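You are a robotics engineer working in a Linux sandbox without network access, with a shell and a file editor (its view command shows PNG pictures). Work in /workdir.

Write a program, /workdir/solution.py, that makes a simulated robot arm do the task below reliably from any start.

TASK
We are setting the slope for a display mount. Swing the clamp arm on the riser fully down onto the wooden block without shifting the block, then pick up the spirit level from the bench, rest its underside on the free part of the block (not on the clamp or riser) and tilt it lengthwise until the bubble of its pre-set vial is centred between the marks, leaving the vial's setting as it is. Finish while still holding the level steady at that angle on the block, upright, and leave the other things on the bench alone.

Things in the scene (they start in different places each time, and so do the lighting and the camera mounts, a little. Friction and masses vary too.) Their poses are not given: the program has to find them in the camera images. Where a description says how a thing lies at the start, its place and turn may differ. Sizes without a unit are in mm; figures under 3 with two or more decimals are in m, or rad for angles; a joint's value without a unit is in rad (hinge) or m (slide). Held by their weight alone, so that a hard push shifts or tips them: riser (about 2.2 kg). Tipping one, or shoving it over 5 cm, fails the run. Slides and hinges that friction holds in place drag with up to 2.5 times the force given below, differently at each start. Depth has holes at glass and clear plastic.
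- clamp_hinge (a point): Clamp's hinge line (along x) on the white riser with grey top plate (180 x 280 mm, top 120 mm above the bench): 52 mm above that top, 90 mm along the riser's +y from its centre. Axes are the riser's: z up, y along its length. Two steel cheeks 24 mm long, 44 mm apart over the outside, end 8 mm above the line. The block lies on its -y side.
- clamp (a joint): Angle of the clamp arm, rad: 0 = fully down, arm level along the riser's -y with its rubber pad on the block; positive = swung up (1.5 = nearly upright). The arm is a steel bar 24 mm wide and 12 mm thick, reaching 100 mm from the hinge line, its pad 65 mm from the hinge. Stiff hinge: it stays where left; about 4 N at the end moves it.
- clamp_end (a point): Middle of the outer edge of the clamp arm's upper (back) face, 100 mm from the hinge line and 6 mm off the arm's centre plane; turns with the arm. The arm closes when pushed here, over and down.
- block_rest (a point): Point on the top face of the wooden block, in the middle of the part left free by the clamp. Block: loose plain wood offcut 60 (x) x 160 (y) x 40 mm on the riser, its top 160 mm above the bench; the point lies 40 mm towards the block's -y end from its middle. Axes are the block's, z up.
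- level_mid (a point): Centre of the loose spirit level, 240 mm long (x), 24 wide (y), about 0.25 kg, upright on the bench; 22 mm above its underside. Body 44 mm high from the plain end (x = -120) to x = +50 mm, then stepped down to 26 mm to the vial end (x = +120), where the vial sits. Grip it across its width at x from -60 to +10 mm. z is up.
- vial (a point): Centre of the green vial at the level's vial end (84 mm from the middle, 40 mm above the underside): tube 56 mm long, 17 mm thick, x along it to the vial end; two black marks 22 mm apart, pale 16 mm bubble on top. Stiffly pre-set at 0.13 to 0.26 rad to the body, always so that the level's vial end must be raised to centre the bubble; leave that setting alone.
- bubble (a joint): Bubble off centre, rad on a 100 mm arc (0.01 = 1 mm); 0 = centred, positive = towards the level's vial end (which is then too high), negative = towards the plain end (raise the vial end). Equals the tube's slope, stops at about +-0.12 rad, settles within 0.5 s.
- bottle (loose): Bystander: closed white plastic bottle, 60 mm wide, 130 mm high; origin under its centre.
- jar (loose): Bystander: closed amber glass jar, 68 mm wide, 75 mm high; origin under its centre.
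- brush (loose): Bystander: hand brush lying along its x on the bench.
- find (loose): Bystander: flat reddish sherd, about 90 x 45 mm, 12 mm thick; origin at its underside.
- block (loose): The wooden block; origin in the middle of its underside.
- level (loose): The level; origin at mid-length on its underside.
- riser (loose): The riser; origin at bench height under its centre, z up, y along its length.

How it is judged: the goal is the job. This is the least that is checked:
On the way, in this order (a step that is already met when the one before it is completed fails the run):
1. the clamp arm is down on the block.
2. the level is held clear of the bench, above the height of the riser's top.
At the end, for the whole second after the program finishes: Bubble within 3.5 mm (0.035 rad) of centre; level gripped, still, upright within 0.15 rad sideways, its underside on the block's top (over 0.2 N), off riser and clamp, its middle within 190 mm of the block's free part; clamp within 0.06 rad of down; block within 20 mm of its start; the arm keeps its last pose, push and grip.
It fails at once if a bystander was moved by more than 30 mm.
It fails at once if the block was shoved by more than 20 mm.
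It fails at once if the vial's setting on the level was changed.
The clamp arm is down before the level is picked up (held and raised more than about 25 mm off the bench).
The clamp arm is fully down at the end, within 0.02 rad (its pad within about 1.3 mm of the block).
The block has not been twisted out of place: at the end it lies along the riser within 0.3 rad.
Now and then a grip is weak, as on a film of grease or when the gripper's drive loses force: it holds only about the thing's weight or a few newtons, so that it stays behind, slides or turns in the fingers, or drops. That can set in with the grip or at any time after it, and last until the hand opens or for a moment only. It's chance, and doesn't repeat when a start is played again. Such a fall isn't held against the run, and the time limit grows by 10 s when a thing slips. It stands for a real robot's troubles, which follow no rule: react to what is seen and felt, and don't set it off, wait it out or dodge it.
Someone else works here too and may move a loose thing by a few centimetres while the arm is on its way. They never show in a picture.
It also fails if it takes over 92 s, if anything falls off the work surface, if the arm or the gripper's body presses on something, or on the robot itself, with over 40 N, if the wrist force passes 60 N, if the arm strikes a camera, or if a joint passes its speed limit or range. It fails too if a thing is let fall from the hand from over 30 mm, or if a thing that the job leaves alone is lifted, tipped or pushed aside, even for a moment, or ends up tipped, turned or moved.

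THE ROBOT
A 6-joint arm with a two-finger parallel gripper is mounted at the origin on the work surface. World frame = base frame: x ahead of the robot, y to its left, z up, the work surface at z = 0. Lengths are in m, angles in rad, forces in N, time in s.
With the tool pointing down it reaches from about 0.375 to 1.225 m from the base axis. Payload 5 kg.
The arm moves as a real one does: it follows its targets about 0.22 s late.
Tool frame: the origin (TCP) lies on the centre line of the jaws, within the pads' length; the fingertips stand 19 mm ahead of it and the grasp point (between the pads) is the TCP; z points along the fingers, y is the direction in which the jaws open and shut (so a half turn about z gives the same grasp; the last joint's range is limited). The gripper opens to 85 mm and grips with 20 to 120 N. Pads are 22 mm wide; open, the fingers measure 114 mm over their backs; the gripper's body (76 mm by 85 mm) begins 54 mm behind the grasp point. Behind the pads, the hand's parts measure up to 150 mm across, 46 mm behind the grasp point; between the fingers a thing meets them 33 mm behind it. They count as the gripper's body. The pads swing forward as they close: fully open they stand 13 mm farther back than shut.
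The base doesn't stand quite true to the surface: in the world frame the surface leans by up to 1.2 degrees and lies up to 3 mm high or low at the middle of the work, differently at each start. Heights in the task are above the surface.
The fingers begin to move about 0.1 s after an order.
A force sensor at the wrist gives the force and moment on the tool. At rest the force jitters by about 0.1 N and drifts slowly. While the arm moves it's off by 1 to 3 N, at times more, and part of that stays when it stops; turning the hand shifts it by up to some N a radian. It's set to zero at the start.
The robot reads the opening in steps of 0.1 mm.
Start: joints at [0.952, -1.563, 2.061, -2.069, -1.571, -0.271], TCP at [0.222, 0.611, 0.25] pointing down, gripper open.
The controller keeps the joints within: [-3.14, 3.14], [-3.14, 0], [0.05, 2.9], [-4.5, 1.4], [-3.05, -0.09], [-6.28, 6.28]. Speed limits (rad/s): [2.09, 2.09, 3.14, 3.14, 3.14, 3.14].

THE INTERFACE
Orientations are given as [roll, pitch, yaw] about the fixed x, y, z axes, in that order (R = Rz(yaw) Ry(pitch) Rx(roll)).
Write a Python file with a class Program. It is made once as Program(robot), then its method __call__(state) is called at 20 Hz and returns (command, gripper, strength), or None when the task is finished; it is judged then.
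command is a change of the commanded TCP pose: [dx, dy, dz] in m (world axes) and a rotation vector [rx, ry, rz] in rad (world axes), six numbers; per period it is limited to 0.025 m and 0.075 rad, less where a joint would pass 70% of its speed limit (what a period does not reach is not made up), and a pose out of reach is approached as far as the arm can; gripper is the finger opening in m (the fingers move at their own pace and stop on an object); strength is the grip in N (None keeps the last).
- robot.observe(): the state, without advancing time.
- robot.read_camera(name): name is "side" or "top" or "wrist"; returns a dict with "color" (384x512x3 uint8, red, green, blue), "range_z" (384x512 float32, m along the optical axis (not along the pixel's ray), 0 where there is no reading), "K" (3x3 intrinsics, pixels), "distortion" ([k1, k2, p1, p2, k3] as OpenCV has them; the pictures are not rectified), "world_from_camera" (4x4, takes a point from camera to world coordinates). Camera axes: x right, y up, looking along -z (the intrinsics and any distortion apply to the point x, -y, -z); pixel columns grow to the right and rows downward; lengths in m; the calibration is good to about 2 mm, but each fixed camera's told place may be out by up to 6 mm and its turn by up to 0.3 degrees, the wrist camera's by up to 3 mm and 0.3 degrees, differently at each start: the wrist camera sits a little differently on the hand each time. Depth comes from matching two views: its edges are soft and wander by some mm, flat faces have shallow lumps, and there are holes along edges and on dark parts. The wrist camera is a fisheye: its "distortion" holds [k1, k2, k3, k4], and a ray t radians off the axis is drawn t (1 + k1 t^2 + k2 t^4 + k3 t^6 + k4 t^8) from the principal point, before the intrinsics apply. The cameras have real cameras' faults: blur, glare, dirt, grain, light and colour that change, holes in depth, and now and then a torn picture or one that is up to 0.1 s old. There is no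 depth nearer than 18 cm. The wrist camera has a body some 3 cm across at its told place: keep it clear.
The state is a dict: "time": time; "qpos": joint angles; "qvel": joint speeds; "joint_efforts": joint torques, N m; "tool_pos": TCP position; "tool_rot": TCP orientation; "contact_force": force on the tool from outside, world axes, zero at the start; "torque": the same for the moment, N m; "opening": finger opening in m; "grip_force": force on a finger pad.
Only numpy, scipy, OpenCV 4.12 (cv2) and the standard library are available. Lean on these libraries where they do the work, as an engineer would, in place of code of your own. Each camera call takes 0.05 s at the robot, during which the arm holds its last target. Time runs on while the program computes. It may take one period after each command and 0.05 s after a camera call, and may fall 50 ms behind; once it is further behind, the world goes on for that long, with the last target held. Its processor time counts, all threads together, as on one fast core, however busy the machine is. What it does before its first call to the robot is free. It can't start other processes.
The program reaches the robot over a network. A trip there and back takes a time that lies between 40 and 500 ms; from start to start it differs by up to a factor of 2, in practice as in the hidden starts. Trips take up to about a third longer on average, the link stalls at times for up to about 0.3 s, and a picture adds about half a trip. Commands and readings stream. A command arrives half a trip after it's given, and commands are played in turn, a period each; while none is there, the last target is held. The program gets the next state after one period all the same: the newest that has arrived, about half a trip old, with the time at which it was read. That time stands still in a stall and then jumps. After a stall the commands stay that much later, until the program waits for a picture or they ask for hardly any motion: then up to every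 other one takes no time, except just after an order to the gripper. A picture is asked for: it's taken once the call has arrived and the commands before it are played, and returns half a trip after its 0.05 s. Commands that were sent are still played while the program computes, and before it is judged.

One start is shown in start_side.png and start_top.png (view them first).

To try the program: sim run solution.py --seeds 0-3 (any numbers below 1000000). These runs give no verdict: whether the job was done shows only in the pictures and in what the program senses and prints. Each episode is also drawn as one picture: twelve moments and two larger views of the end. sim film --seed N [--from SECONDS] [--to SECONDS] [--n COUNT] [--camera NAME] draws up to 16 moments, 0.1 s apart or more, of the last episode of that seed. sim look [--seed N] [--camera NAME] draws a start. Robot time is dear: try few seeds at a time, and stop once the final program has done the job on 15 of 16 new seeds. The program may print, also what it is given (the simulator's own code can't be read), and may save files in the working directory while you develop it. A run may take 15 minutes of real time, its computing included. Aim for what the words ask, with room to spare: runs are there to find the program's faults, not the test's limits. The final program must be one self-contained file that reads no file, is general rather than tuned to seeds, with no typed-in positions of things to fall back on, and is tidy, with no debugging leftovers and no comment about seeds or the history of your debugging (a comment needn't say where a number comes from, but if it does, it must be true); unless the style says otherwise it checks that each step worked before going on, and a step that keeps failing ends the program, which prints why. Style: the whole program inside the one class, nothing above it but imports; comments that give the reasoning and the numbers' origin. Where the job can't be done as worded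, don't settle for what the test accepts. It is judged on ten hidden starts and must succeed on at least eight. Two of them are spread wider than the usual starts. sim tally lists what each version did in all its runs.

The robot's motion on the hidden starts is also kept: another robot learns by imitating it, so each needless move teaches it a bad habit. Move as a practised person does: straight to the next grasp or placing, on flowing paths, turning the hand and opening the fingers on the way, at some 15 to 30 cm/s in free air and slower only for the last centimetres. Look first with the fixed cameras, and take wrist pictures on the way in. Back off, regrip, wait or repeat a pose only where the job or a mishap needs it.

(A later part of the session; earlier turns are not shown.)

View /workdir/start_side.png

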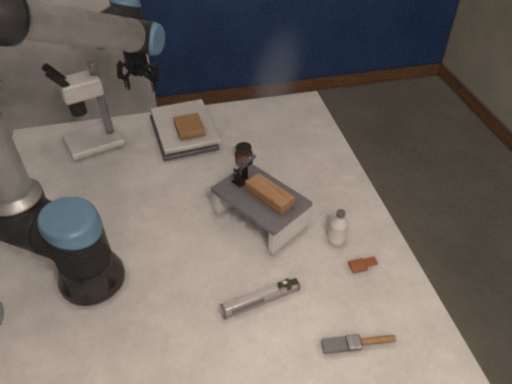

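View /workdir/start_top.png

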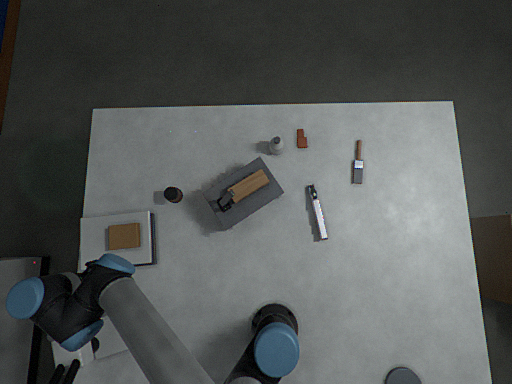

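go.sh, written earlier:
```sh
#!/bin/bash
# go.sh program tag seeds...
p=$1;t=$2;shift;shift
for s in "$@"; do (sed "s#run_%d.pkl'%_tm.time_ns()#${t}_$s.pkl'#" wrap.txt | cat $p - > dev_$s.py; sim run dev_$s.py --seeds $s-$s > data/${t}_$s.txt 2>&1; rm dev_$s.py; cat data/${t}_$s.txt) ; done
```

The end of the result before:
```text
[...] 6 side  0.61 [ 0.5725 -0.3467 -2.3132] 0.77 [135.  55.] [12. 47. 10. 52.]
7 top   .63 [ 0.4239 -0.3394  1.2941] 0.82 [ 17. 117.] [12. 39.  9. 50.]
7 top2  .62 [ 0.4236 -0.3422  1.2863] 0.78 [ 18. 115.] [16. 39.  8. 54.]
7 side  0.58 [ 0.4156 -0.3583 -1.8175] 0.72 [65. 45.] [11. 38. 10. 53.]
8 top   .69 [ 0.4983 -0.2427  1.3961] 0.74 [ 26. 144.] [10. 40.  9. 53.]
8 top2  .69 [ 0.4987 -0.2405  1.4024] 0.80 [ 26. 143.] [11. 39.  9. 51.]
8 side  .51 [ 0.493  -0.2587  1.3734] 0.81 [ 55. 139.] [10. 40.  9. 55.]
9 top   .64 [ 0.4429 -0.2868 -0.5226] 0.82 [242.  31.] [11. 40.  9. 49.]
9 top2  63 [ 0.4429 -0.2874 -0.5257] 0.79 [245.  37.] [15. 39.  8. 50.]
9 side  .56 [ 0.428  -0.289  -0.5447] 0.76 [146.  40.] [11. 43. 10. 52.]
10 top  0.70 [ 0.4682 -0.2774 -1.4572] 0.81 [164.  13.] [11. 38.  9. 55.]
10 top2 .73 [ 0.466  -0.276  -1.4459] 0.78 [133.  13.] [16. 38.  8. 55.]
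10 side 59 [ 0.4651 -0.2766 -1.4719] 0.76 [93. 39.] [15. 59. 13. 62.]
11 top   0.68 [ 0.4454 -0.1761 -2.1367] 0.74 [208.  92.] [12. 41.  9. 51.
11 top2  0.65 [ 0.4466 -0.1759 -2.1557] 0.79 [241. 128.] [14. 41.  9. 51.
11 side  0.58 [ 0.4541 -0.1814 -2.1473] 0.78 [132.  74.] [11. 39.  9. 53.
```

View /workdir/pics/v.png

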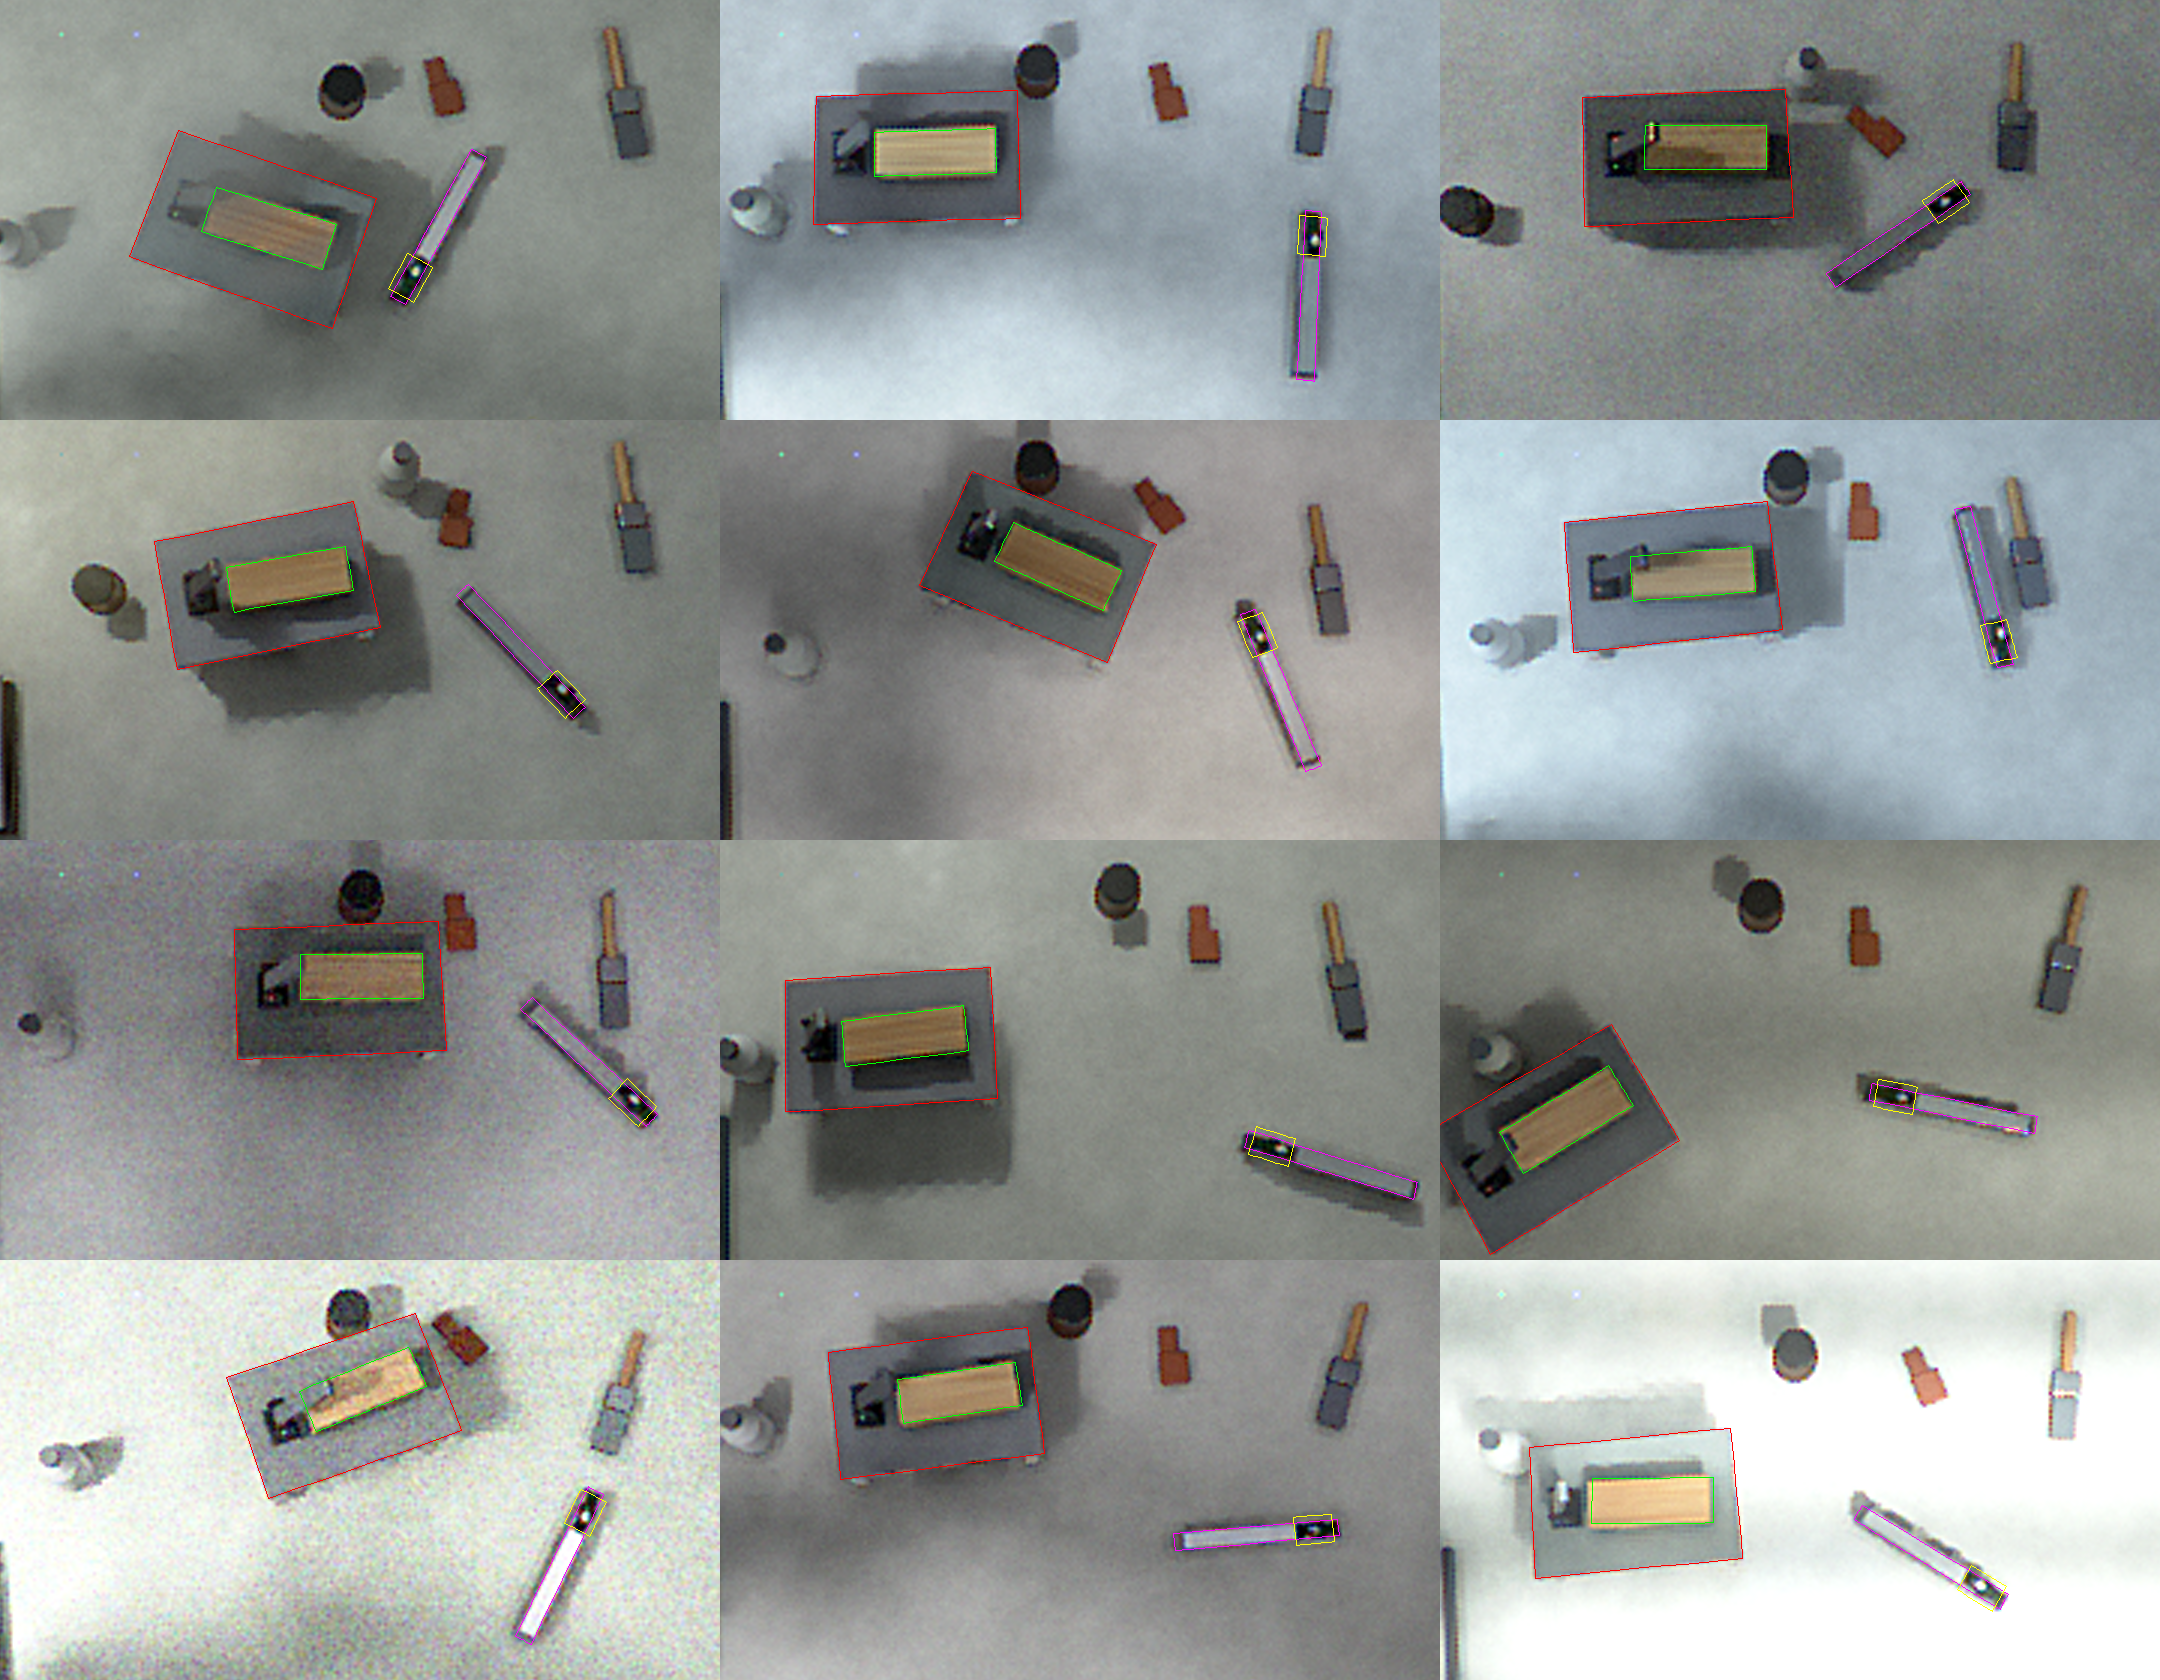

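```bash
cd /workdir; cat > solution.py <<'E'
from collections import deque
from types import SimpleNamespace

import cv2
import numpy as np
from scipy import ndimage, optimize
from scipy.interpolate import BSpline
from scipy.spatial.transform import Rotation
from scipy.special import expit


class Program:
    class Stop(Exception):
        pass

    class Slip(Exception):
        pass

    PERIOD = 0.05
    RISER_TOP, BLOCK_TOP, HINGE_Y, HINGE_Z = 0.120, 0.160, 0.090, 0.172
    LEVEL_HALF, LEVEL_TOP, VIAL_X, VIAL_Z = 0.120, 0.044, 0.084, 0.040
    TIP = 0.019
    GRIP_X, GRIP_Z = 0.002, 0.025
    OPEN = 0.060
    GRIP = 100.0
    LOOK_Z = 0.115
    FIRST_TILT = 0.15
    REST_FORCE = 4.0

    def __init__(self, robot):
        self.robot = robot
        self.rays = {}
        self.lean, self.origin = Rotation.identity(), np.zeros(3)
        self.opening, self.strength = 0.085, 40.0
        self.forces = deque(maxlen=5)
        self.state = self.sent = self.pose = None
        self.speed = 0.0
        self.job = self.run()

    def __call__(self, state):
        self.state = state
        self.forces.append(self.lean.inv().apply(state["contact_force"]))
        if self.sent is None:
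            self.sent = np.array(state["tool_pos"]), Rotation.from_euler("xyz", state["tool_rot"])
        try:
            pose = np.array(next(self.job), float)
        except StopIteration:
            return None
        except self.Stop as reason:
            print("Stopped:", reason)
            return None
        self.speed = np.linalg.norm(pose[:3] - self.pose[:3]) / self.PERIOD
        self.pose = pose
        place = self.lean.apply(pose[:3]) + self.origin
        turn = self.lean * Rotation.from_euler("xyz", [np.pi + pose[5], -pose[4], pose[3]])
        command = np.r_[place - self.sent[0], (turn * self.sent[1].inv()).as_rotvec()]
        self.sent = place, turn
        return command, self.opening, self.strength

    def say(self, *a):
        print("%.2f" % self.state["time"], *[np.round(x, 4) if isinstance(x, (np.ndarray, float)) else x for x in a])

    # ---- job
    def run(self):
        self.survey()
        yield from self.close_clamp()
        for _ in range(5):
            try:
                yield from self.pick_level()
                yield from self.rest_level()
                yield from self.centre_bubble()
                return
            except self.Slip as mishap:
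                self.say("Mishap:", mishap)
                yield from self.wait(1.0)
                self.picture("wrist")
                raise self.Stop("slip")
        raise self.Stop("the level could not be held")

    def survey(self):
        side = self.scan("side")
        self.set_bench(side.plane[:2], 0.0)
        for _ in range(3):
            top = self.scan("top")
            self.riser, riser_score = self.find_riser(top)
            self.block, block_score = self.find_block(top, self.riser)
            self.level, level_score = self.find_level(top)
            self.angle = self.clamp_angle(top)
            if riser_score > 0.6 and block_score > 0.4 and level_score > 0.5:
                break
        else:
            raise self.Stop("the riser, the block and the level were not all found")
        self.say("survey", self.riser, self.to_local(self.riser, self.block), self.level, self.angle, riser_score, block_score, level_score, side.plane, top.plane)
        self.block_from_top = self.block
        self.set_bench(side.plane[:2] + top.plane[:2] / 2, 0.0)

    def set_bench(self, slope, height):
        self.lean = Rotation.from_rotvec([slope[1], -slope[0], 0])
        middle = np.array([0.6, 0.0, 0.0])
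        self.origin = middle - self.lean.apply(middle)
        back = self.lean.inv()
        roll, pitch, yaw = (back * self.sent[1]).as_euler("xyz")
        self.pose = np.r_[back.apply(self.sent[0] - self.origin), yaw, -pitch, self.wrap(roll - np.pi)]

    def raise_bench(self, rise):
        self.origin = self.origin + self.lean.apply([0, 0, rise])
        self.pose[2] -= rise

    def on_clamp(self, angle, radius):
        y = self.HINGE_Y - radius * np.cos(angle) + 0.006 * np.sin(angle) + 0.0075
        z = self.HINGE_Z + radius * np.sin(angle) + 0.006 * np.cos(angle) + self.TIP
        return np.r_[self.from_local(self.riser, 0, y), z, self.near_yaw(self.riser[2]), 0, 0]

    def close_clamp(self):
        self.opening = 0.0
        for attempt in range(3):
            entry = self.on_clamp(self.angle + 0.25, 0.09)
            look = entry + np.r_[self.from_local([0, 0, self.riser[2]], -0.02, 0.07), 0, 0, 0, 0]
            look[2] = 0.335
            via = self.pose + (look - self.pose) * (0.0 if attempt else 0.4)
            via[2] = 0.35
            yield from self.follow(self.path([via, look], 0.30, end=0.08))
            self.refine_riser()
            angles = np.linspace(self.angle + 0.25, 0.06, 9)
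            arc = [self.on_clamp(a, r) for a, r in zip(angles, np.linspace(0.092, 0.080, 9))]
            free = self.steady_force()
            yield from self.follow(self.path(arc, 0.11, end=0.01))
            down = self.on_clamp(0, 0.08)[2]
            if (yield from self.press(free[2] + 18, down - 0.008, 0.002)):
                self.say("clamp down", self.here()[2] - down)
                self.raise_bench(self.here()[2] - down + 0.0007)
                return
            self.say("clamp missed")
        raise self.Stop("the clamp arm would not come down")

    def refine_riser(self):
        view = self.scan("wrist")
        riser, score = self.find_riser(view, self.riser)
        height = view.plane @ np.r_[riser[:2], 1]
        self.say("wrist riser", riser - self.riser, score, "height", height, view.plane)
        if score > 0.4:
            self.block = np.r_[self.from_local(riser, *self.to_local(self.riser, self.block)),
                               self.block[2] + riser[2] - self.riser[2]]
            self.riser = riser
            self.angle = self.clamp_angle(view)
            self.say("angle", self.angle)
            self.raise_bench(np.clip(height / 2, -0.003, 0.003))

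    def over_level(self, height):
        return np.r_[self.from_local(self.level, self.GRIP_X, 0), height, self.near_yaw(self.level[2]), 0, 0]

    def pick_level(self):
        look = self.over_level(self.LOOK_Z)
        clear = self.pose.copy()
        clear[2] = 0.26
        path = self.path([clear, self.over_level(0.26), look], 0.30, end=0.08)
        yield from self.follow(path[:8])
        self.opening = self.OPEN
        yield from self.follow(path[8:])
        for _ in range(4):
            before = self.level
            self.level = self.spot_level(self.scan("wrist"))
            self.say("wrist level", self.to_local(before, self.level), self.wrap(self.level[2] - before[2]))
            if np.hypot(*(self.level - before)[:2]) < 0.018 and abs(self.wrap(self.level[2] - before[2])) < 0.15:
                break
            yield from self.follow(self.path([self.over_level(self.LOOK_Z)], 0.2))
        yield from self.follow(self.path([self.over_level(0.085), self.over_level(self.GRIP_Z)], 0.15))
        yield from self.wait(0.1)
        self.opening, self.strength = 0.0, self.GRIP
        yield self.pose
        self.recheck_block()
        for _ in range(20):
            if self.state["grip_force"] > 10:
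                break
            yield self.pose
        self.gripped = self.read_vial()
        self.say("gripped", self.gripped, self.state["opening"], self.state["grip_force"])

    def recheck_block(self):
        view = self.scan("top")
        riser, score = self.find_riser(view, self.riser)
        block, block_score = self.find_block(view, riser)
        self.say("block again", block - self.block_from_top, score, block_score)

    def on_block(self, tilt, gap):
        reach, depth = self.LEVEL_HALF + self.GRIP_X - self.gripped.centre, self.GRIP_Z
        out = reach * np.cos(tilt) - depth * np.sin(tilt)
        up = reach * np.sin(tilt) + depth * np.cos(tilt)
        return np.r_[self.from_local(self.rest, out, 0), self.BLOCK_TOP + up + gap, self.rest[2], tilt, 0]

    def check_hold(self):
        vial = self.read_vial()
        self.say("vial", vial)
        return vial

    def rest_level(self):
        spot = self.from_local(self.block, 0, -0.04)
        yaws = self.near_yaw(self.block[2] - np.pi / 2 + np.linspace(-1.75, 1.75, 71))
        yaws = yaws[np.hypot(spot[0] + 0.12 * np.cos(yaws), spot[1] + 0.12 * np.sin(yaws)) > 0.43]
        self.rest = np.r_[spot, yaws[np.argmin(abs(yaws - self.pose[3]))]]
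        lift = self.pose + [0, 0, 0.07, 0, 0, 0]
        high = self.pose + [0, 0, 0.25, 0, 0, 0]
        path = self.path([lift, high, self.on_block(self.FIRST_TILT, 0.09), self.on_block(self.FIRST_TILT, 0.005)], 0.25, end=0.005)
        first = np.argmax(path[:, 2] > self.pose[2] + 0.05)
        last = np.flatnonzero(path[:, 2] > path[-1, 2] + 0.03)[-1]
        for part in np.split(path, [first, last])[:2]:
            yield from self.follow(part, holding=True)
            self.check_hold()
        yield from self.follow(path[last:], holding=True)
        yield from self.wait(0.25)
        self.free = self.steady_force()[2]
        touch = self.on_block(self.FIRST_TILT, 0)[2]
        if not (yield from self.press(self.free + 2.0, touch - 0.008, 0.002)):
            raise self.Slip("no support felt on the block")
        self.gap = self.here()[2] - touch - 0.0005
        self.say("touch", self.gap, self.free)

    def lean_on_block(self, tilts):
        for tilt in tilts:
            if self.state["opening"] < 0.015:
                raise self.Slip("the level left the fingers")
            push = self.forces[-1][2] - self.free
            self.gap += np.clip((push - self.REST_FORCE) * 0.0002, -0.002, 0.002) * self.PERIOD
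            yield self.on_block(tilt, self.gap)

    def centre_bubble(self):
        tilt = self.FIRST_TILT
        yield from self.lean_on_block([tilt] * 2)
        for _ in range(8):
            vial = self.check_hold()
            push = self.steady_force()[2] - self.free
            self.say("tilt", tilt, "push", push, self.gap)
            if abs(vial.bubble) < 0.008 and 2 < push < 8:
                return
            goal = tilt - vial.bubble
            steps = int(5 + abs(vial.bubble) / 0.01)
            ease = (1 - np.cos(np.linspace(0, np.pi, steps + 1)[1:])) / 2
            yield from self.lean_on_block(np.r_[tilt + (goal - tilt) * ease, [goal] * 15])
            tilt = goal
        raise self.Stop("the bubble would not centre")

    # ---- motion
    @staticmethod
    def wrap(angle):
        return (angle + np.pi) % (2 * np.pi) - np.pi

    def near_yaw(self, yaw):
        yaw = self.pose[3] + self.wrap(yaw - self.pose[3])
        return np.where(abs(yaw) > 5.2, yaw - np.sign(yaw) * 2 * np.pi, yaw)

    def here(self):
        return self.lean.inv().apply(self.state["tool_pos"] - self.origin)

    def steady_force(self):
        return np.median(self.forces, axis=0)

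    def path(self, points, speed, end=0.0):
        points = np.array([self.pose, *points])
        degree = min(2, len(points) - 1)
        knots = np.r_[[0] * degree, np.linspace(0, 1, len(points) - degree + 1), [1] * degree]
        curve = BSpline(knots, points, degree)(np.linspace(0, 1, 300))
        steps = np.diff(curve, axis=0)
        lengths = np.maximum(np.linalg.norm(steps[:, :3], axis=1),
                             np.linalg.norm(steps[:, 3:], axis=1) * speed / 1.3) + 1e-9
        gone = np.r_[0, np.cumsum(lengths)]
        pace = np.minimum(speed, np.sqrt(np.minimum(self.speed ** 2 + 2 * 0.7 * gone,
                                                    end ** 2 + 2 * 0.5 * (gone[-1] - gone))))
        times = np.r_[0, np.cumsum(2 * lengths / (pace[1:] + pace[:-1]))]
        ticks = np.linspace(0, times[-1], int(times[-1] / self.PERIOD) + 2)[1:]
        return np.column_stack([np.interp(ticks, times, column) for column in curve.T])

    def follow(self, path, holding=False):
        for pose in path:
            if holding and self.state["opening"] < 0.015:
                raise self.Slip("the level left the fingers")
            yield pose

    def wait(self, seconds):
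        for _ in range(round(seconds / self.PERIOD)):
            yield self.pose

    def press(self, force, lowest, lead):
        for _ in range(200):
            if self.forces[-1][2] > force:
                return True
            if self.here()[2] < lowest:
                break
            pose = self.pose.copy()
            pose[2] = np.clip(self.here()[2] - lead, pose[2] - lead / 5, pose[2])
            yield pose
        return False

    # ---- sight
    @staticmethod
    def to_local(frame, points):
        c, s = np.cos(frame[2]), np.sin(frame[2])
        return (points[..., :2] - frame[:2]) @ np.array([[c, -s], [s, c]])

    @staticmethod
    def from_local(frame, x, y):
        c, s = np.cos(frame[2]), np.sin(frame[2])
        return np.array([frame[0] + c * x - s * y, frame[1] + s * x + c * y])

    def picture(self, name):
        shot = self.robot.read_camera(name)
        self.state = self.robot.observe()
        pose = shot["world_from_camera"]
        back = self.lean.inv()
        view = SimpleNamespace(
            name=name, color=shot["color"], depth=shot["range_z"], K=shot["K"],
            lens=np.array(shot["distortion"], float), eye=back.apply(pose[:3, 3] - self.origin),
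            axes=back.as_matrix() @ pose[:3, :3] * [1, -1, -1])
        if name == "side" and not self.rays:
            shot = self.robot.read_camera("wrist")
            pose = shot["world_from_camera"]
            tool = Rotation.from_euler("xyz", self.state["tool_rot"]).inv()
            self.mount = tool.apply(pose[:3, 3] - self.state["tool_pos"]), tool.as_matrix() @ pose[:3, :3] * [1, -1, -1]
        return view

    @staticmethod
    def sample(view, points):
        local = ((points - view.eye) @ np.linalg.inv(view.axes).T).reshape(-1, 1, 3)
        if view.name == "wrist":
            pixels = cv2.fisheye.distortPoints(local[..., :2] / np.maximum(local[..., 2:], 1e-3), view.K, view.lens)
        else:
            pixels = cv2.projectPoints(local, np.zeros(3), np.zeros(3), view.K, view.lens)[0]
        pixels = pixels.reshape(*points.shape[:-1], 2).astype(np.float32)
        return cv2.remap(view.color, pixels, None, cv2.INTER_LINEAR).astype(np.float32)

    def scan(self, name):
        view = self.picture(name)
        if name not in self.rays:
            pixels = np.indices(view.depth.shape, float)[::-1].reshape(2, -1).T.reshape(-1, 1, 2)
            model = cv2.fisheye if name == "wrist" else cv2
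            flat = model.undistortPoints(np.ascontiguousarray(pixels), view.K, view.lens).reshape(-1, 2)
            self.rays[name] = np.c_[flat, np.ones(len(flat))]
        known = np.flatnonzero(view.depth)
        points = (self.rays[name][known] * view.depth.ravel()[known, None]) @ view.axes.T + view.eye
        x, y, z = points.T
        points = points[(x > 0.15) & (x < 1.05) & (abs(y) < 0.7) & (z > -0.05) & (z < 0.3)]
        few = points[::max(1, len(points) // 4000)]
        terms = np.c_[few[:, :2], np.ones(len(few))]
        miss = few[:, 2]
        for band in (0.03, 0.015, 0.008, 0.008):
            near = abs(miss) < band
            view.plane = np.linalg.lstsq(terms[near], few[near, 2], rcond=None)[0]
            miss = few[:, 2] - terms @ view.plane
        points[:, 2] -= points[:, :2] @ view.plane[:2] + view.plane[2]
        view.eye[2] -= view.eye[:2] @ view.plane[:2] + view.plane[2]
        view.axes[2] -= view.plane[:2] @ view.axes[:2]
        view.points = points
        return view

    @staticmethod
    def slice_at(view, points, height, drop):
        along = np.minimum(1, (view.eye[2] - height) / (view.eye[2] - points[:, 2]))
        xy = view.eye[:2] + (points[:, :2] - view.eye[:2]) * along[:, None]
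        return xy, np.where(points[:, 2] > height - drop, 1.0, -1.0)

    def cover(self, frame, xy, half):
        return expit((half - abs(self.to_local(frame, xy))) / 0.003).prod(axis=-1)

    def find_rectangle(self, xy, solid, half, yaws, cell):
        corner = xy.min(axis=0)
        index = ((xy - corner) / cell).astype(int)
        shape = index.max(axis=0) + 1
        flat = np.ravel_multi_index(index.T, shape)
        votes = np.sign(np.bincount(flat, solid, shape.prod())).reshape(shape).astype(np.float32)
        rim = 0.02
        n = int((np.hypot(*half) + rim) / cell)
        grid = (np.indices((2 * n + 1, 2 * n + 1)).transpose(1, 2, 0) - n) * cell
        best = (-np.inf, None)
        for yaw in yaws:
            outside = (abs(self.to_local([0, 0, yaw], grid)) - half).max(axis=-1)
            inner, outer = outside < 0, (outside >= 0) & (outside < rim)
            kernel = (inner / inner.sum() - outer / outer.sum()).astype(np.float32) / 2
            _, score, _, (j, i) = cv2.minMaxLoc(cv2.filter2D(votes, -1, kernel, borderType=cv2.BORDER_CONSTANT))
            if score > best[0]:
                best = (score, np.r_[corner + (np.array([i, j]) + 0.5) * cell, yaw])
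        score, frame = best
        edge = np.flatnonzero(abs((abs(self.to_local(frame, xy)) - half).max(axis=1)) < rim)
        edge = edge[::1 + len(edge) // 2500]
        xy, solid = xy[edge], solid[edge]
        fit = optimize.least_squares(lambda f: 2 * self.cover(f, xy, half) - 1 - solid, frame,
                                     x_scale=[0.01, 0.01, 0.1], ftol=1e-3, max_nfev=12)
        return fit.x, score

    def find_riser(self, view, near=None):
        points = view.points
        yaws = np.arange(0, np.pi, 0.1)
        if near is not None:
            points = points[(abs(self.to_local(near, points)) < [0.22, 0.27]).all(axis=1)]
            yaws = near[2] + np.linspace(-0.3, 0.3, 7)
        riser, score = self.find_rectangle(*self.slice_at(view, points, 0.12, 0.02), np.array([0.09, 0.14]), yaws, 0.01)
        local = self.to_local(riser, points)
        tall = (points[:, 2] > 0.172) & (abs(local) < [0.035, 0.14]).all(axis=1)
        if near is None and tall.any() and local[tall, 1].mean() < 0:
            riser[2] -= np.pi
        return riser, score

    def clamp_angle(self, view):
        x, y = self.to_local(self.riser, view.points).T
        out, up = 0.09 - y, view.points[:, 2] - 0.172
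        radius = np.hypot(out, up)
        arm = (abs(x) < 0.02) & (up > 0) & (radius > 0.045) & (radius < 0.11)
        if arm.sum() < 8:
            return 1.5
        return np.percentile(np.arctan2(up[arm], out[arm]) - 0.006 / radius[arm], 75)

    def find_block(self, view, riser):
        local = self.to_local(riser, view.points)
        points = view.points[(abs(local) < [0.09, 0.14]).all(axis=1) & (local[:, 1] < 0.02) & (view.points[:, 2] < 0.172)]
        return self.find_rectangle(*self.slice_at(view, points, 0.16, 0.017), np.array([0.03, 0.08]), riser[2] + np.linspace(-0.2, 0.2, 5), 0.005)

    def find_level(self, view):
        points = view.points
        points = points[(points[:, 2] < 0.065) & (abs(self.to_local(self.riser, points)) > [0.10, 0.15]).any(axis=1)]
        level, score = self.find_rectangle(*self.slice_at(view, points, 0.044, 0.022), np.array([0.12, 0.013]), np.arange(0, np.pi, 0.1), 0.007)
        along, across = np.meshgrid(np.linspace(0.06, 0.11, 20), np.linspace(-0.008, 0.008, 5))
        shade = [np.percentile(self.sample(view, np.dstack([*self.from_local(level, end * along, across), np.full_like(along, 0.042)])).mean(axis=2), 30) for end in (1, -1)]
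        if shade[0] > shade[1]:
            level[2] -= np.pi
        return level, score

    @staticmethod
    def greenness(patch):
        red, green, blue = np.log(patch + 20).transpose(2, 0, 1)
        return green - (red + blue) / 2

    def spot_level(self, view):
        cell = 0.0015
        across, along = np.meshgrid(np.arange(-0.10, 0.10, cell), np.arange(-0.13, 0.18, cell))
        places = np.dstack([*self.from_local(self.level, along, across), np.full_like(along, self.VIAL_Z + 0.002)])
        green = self.greenness(self.sample(view, places))
        green -= np.median(green)
        blob = cv2.blur(green, (9, 25))
        peak = np.unravel_index(blob.argmax(), blob.shape)
        tube = (np.linalg.norm(places - places[peak], axis=2) < 0.04) & (green > 0.7 * blob.max())
        tube = cv2.morphologyEx(tube.astype(np.uint8), cv2.MORPH_OPEN, np.ones((2, 2)))
        (j, i), size, _ = cv2.minAreaRect(cv2.findNonZero(tube))
        vial = self.from_local(self.level, along[0, 0] + (i - 0.5) * cell, across[0, 0] + (j - 0.5) * cell)
        points = view.points[(np.linalg.norm(view.points[:, :2] - vial, axis=1) < 0.22) & (view.points[:, 2] < 0.06)]
        xy, solid = self.slice_at(view, points, self.LEVEL_TOP, 0.011)

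        def fit(yaw):
            return self.cover(np.r_[self.from_local([*vial, yaw], -0.119, 0), yaw], xy, np.array([0.085, 0.012])) @ solid

        bearing = np.arctan2(*(vial - xy[solid > 0]).T[::-1])
        counts, edges = np.histogram(bearing, 72, (-np.pi, np.pi))
        yaws = edges[ndimage.uniform_filter1d(counts, 3, mode="wrap").argmax()] + np.linspace(-0.11, 0.19, 16)
        scores = [fit(yaw) for yaw in yaws]
        yaw = yaws[np.argmax(scores)]
        self.say("spot", float(blob.max()), np.array(size) * cell, float(max(scores)), view.plane @ np.r_[vial, 1])
        return np.r_[self.from_local([*vial, yaw], -self.VIAL_X, 0), yaw]

    def read_vial(self):
        view = self.picture("wrist")
        view.eye, view.axes = self.mount
        cell, slope = 0.0005, 0.195
        across, along = np.meshgrid(np.arange(-0.02, 0.02, cell), np.arange(-0.05, 0.05, cell))
        points = np.dstack([self.VIAL_X - self.GRIP_X + along * np.cos(slope) + 0.008 * np.sin(slope), across,
                            self.GRIP_Z - self.VIAL_Z + along * np.sin(slope) - 0.008 * np.cos(slope)])
        patch = self.patch = self.sample(view, points)
        green = self.greenness(patch)
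        side = ndimage.uniform_filter1d(green.mean(axis=0), 28).argmax()
        strip = slice(max(0, side - 10), side + 11)
        profile = ndimage.gaussian_filter1d(green[:, strip].mean(axis=1), 1.5)
        inside = np.flatnonzero(profile > (np.percentile(profile, 90) + np.percentile(profile, 20)) / 2)
        centre, length = along[inside[[0, -1]], 0].mean(), (inside[-1] - inside[0] + 1) * cell
        pale = ndimage.uniform_filter1d(patch[:, strip].min(axis=2).mean(axis=1), 28)
        pale[abs(along[:, 0] - centre) > 0.014] = 0
        bubble = (along[pale.argmax(), 0] - centre) * 10
        return SimpleNamespace(centre=round(float(centre), 4), length=round(float(length), 4), bubble=round(float(bubble), 4))
E
./go.sh solution.py b 0 1 2
```

```text
seed 0: ran (19.44 s, 0.28 s of it while the program computed)
  peaks (forces smoothed over 0.04 s; joint_speed as a share of its limit): {'wrist_N': 27.95, 'joint_speed': 0.48}
  printed:
    0.50 survey [ 0.5403  0.1308 -0.3533] [ 0.004  -0.0221] [ 0.5569 -0.1272  2.6003] 1.0799 0.8903 0.6472 0.7431 [-0.0052  0.0149  0.0033] [ 0.0043 -0.0024  0.0035]
    2.94 wrist riser [-0.0034  0.0012  0.0114] 0.7236 height 0.0015 [0.0022 0.002  0.0001]
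    2.94 angle 1.0322
    7.29 clamp down 0.0003
    10.32 spot 0.1384 [0.0465 0.0165] 333.2718 0.0006
    10.32 wrist level [0.0065 0.0048] 0.0204
    11.46 block again [-0.0009 -0.0012  0.001 ] 0.9191 0.6377
    11.90 gripped namespace(centre=-0.0022, length=0.047, bubble=-0.1075) 0.023 98.8648
    12.43 vial namespace(centre=-0.0022, length=0.047, bubble=-0.1075)
    14.47 vial namespace(centre=-0.0022, length=0.047, bubble=-0.0275)
    16.47 touch -0.0016 -1.4537
    16.75 vial namespace(centre=-0.0022, length=0.047, bubble=0.0275)
    16.75 tilt 0.15 push 2.1574 -0.0016
    18.03 vial namespace(centre=-0.0022, length=0.047, bubble=-0.0025)
    18.03 tilt 0.1225 push 3.3791 -0.0018
seed 0 drawn, picture: /workdir/pics/film_14_0.png
1 run
seed 1: ran (21.24 s, 0.18 s of it while the program computed)
  peaks (forces smoothed over 0.04 s; joint_speed as a share of its limit): {'wrist_N': 26.34, 'joint_speed': 0.27}
  printed:
    0.60 survey [0.6408 0.2246 0.0238] [-0.0064 -0.0326] [ 0.4473 -0.3209 -0.1287] 1.051 0.8692 0.6892 0.7797 [-0.0193 -0.0023  0.0169] [ 0.001   0.0063 -0.003 ]
    2.95 wrist riser [ 0.0046 -0.0039 -0.0048] 0.7404 height -0.0032 [ 0.0007  0.0001 -0.0037]
    2.95 angle 1.0447
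    7.86 clamp down 0.0001
    10.78 spot 0.1774 [0.045 0.018] 417.3972 -0.0006
    10.78 wrist level [ 0.0088 -0.0111] 0.0042
    11.96 block again [-0.0008  0.0035 -0.0316] 0.8867 0.6353
    12.43 gripped namespace(centre=-0.0015, length=0.0465, bubble=-0.11) 0.023 99.1779
    13.00 vial namespace(centre=-0.0017, length=0.046, bubble=-0.1075)
    16.02 vial namespace(centre=-0.002, length=0.0455, bubble=-0.1)
    17.93 touch -0.0006 -4.0578
    18.25 vial namespace(centre=-0.0017, length=0.045, bubble=-0.0775)
    18.25 tilt 0.15 push 2.9599 -0.0006
    19.82 vial namespace(centre=-0.0017, length=0.046, bubble=-0.0025)
    19.82 tilt 0.2275 push 4.0718 -0.0004
seed 1 drawn, picture: /workdir/pics/film_15_1.png
1 run
seed 2: ran (18.34 s, 0.12 s of it while the program computed)
  peaks (forces smoothed over 0.04 s; joint_speed as a share of its limit): {'wrist_N': 27.07, 'joint_speed': 0.25}; upsets: ['level was moved 19 mm at 8.9 s']
  printed:
    0.40 survey [0.6398 0.1455 0.0659] [ 0.0006 -0.0265] [ 0.5493 -0.1567 -0.9678] 0.9038 0.8668 0.6354 0.7318 [ 0.0073  0.0163 -0.0079] [-0.0016 -0.0018  0.0055]
    2.83 wrist riser [-0.0056 -0.001  -0.0006] 0.8631 height 0.0008 [-0.0036 -0.0034  0.0036]
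    2.83 angle 0.8998
    7.17 clamp down -0.0025
    9.22 spot 0.0236 [0.042  0.0165] 647.5411 0.0013
    9.22 wrist level [0.0253 0.0022] -0.0021
    9.72 spot 0.0272 [0.042  0.0165] 662.9603 0.0012
    9.72 wrist level [-0.0002 -0.0012] 0.02
    10.88 block again [ 0.0022 -0.0011  0.023 ] 0.9052 0.6197
    11.28 gripped namespace(centre=-0.003, length=0.0435, bubble=-0.105) 0.023 99.2055
    11.78 vial namespace(centre=-0.003, length=0.0445, bubble=-0.105)
    13.52 vial namespace(centre=-0.002, length=0.0445, bubble=-0.11)
    15.27 touch -0.0013 -3.3009
    15.52 vial namespace(centre=-0.002, length=0.0445, bubble=-0.07)
    15.52 tilt 0.15 push 2.0068 -0.0013
    17.01 vial namespace(centre=-0.0017, length=0.045, bubble=-0.0025)
    17.01 tilt 0.22 push 3.5666 -0.0012
seed 2 drawn, picture: /workdir/pics/film_16_2.png
1 run
```

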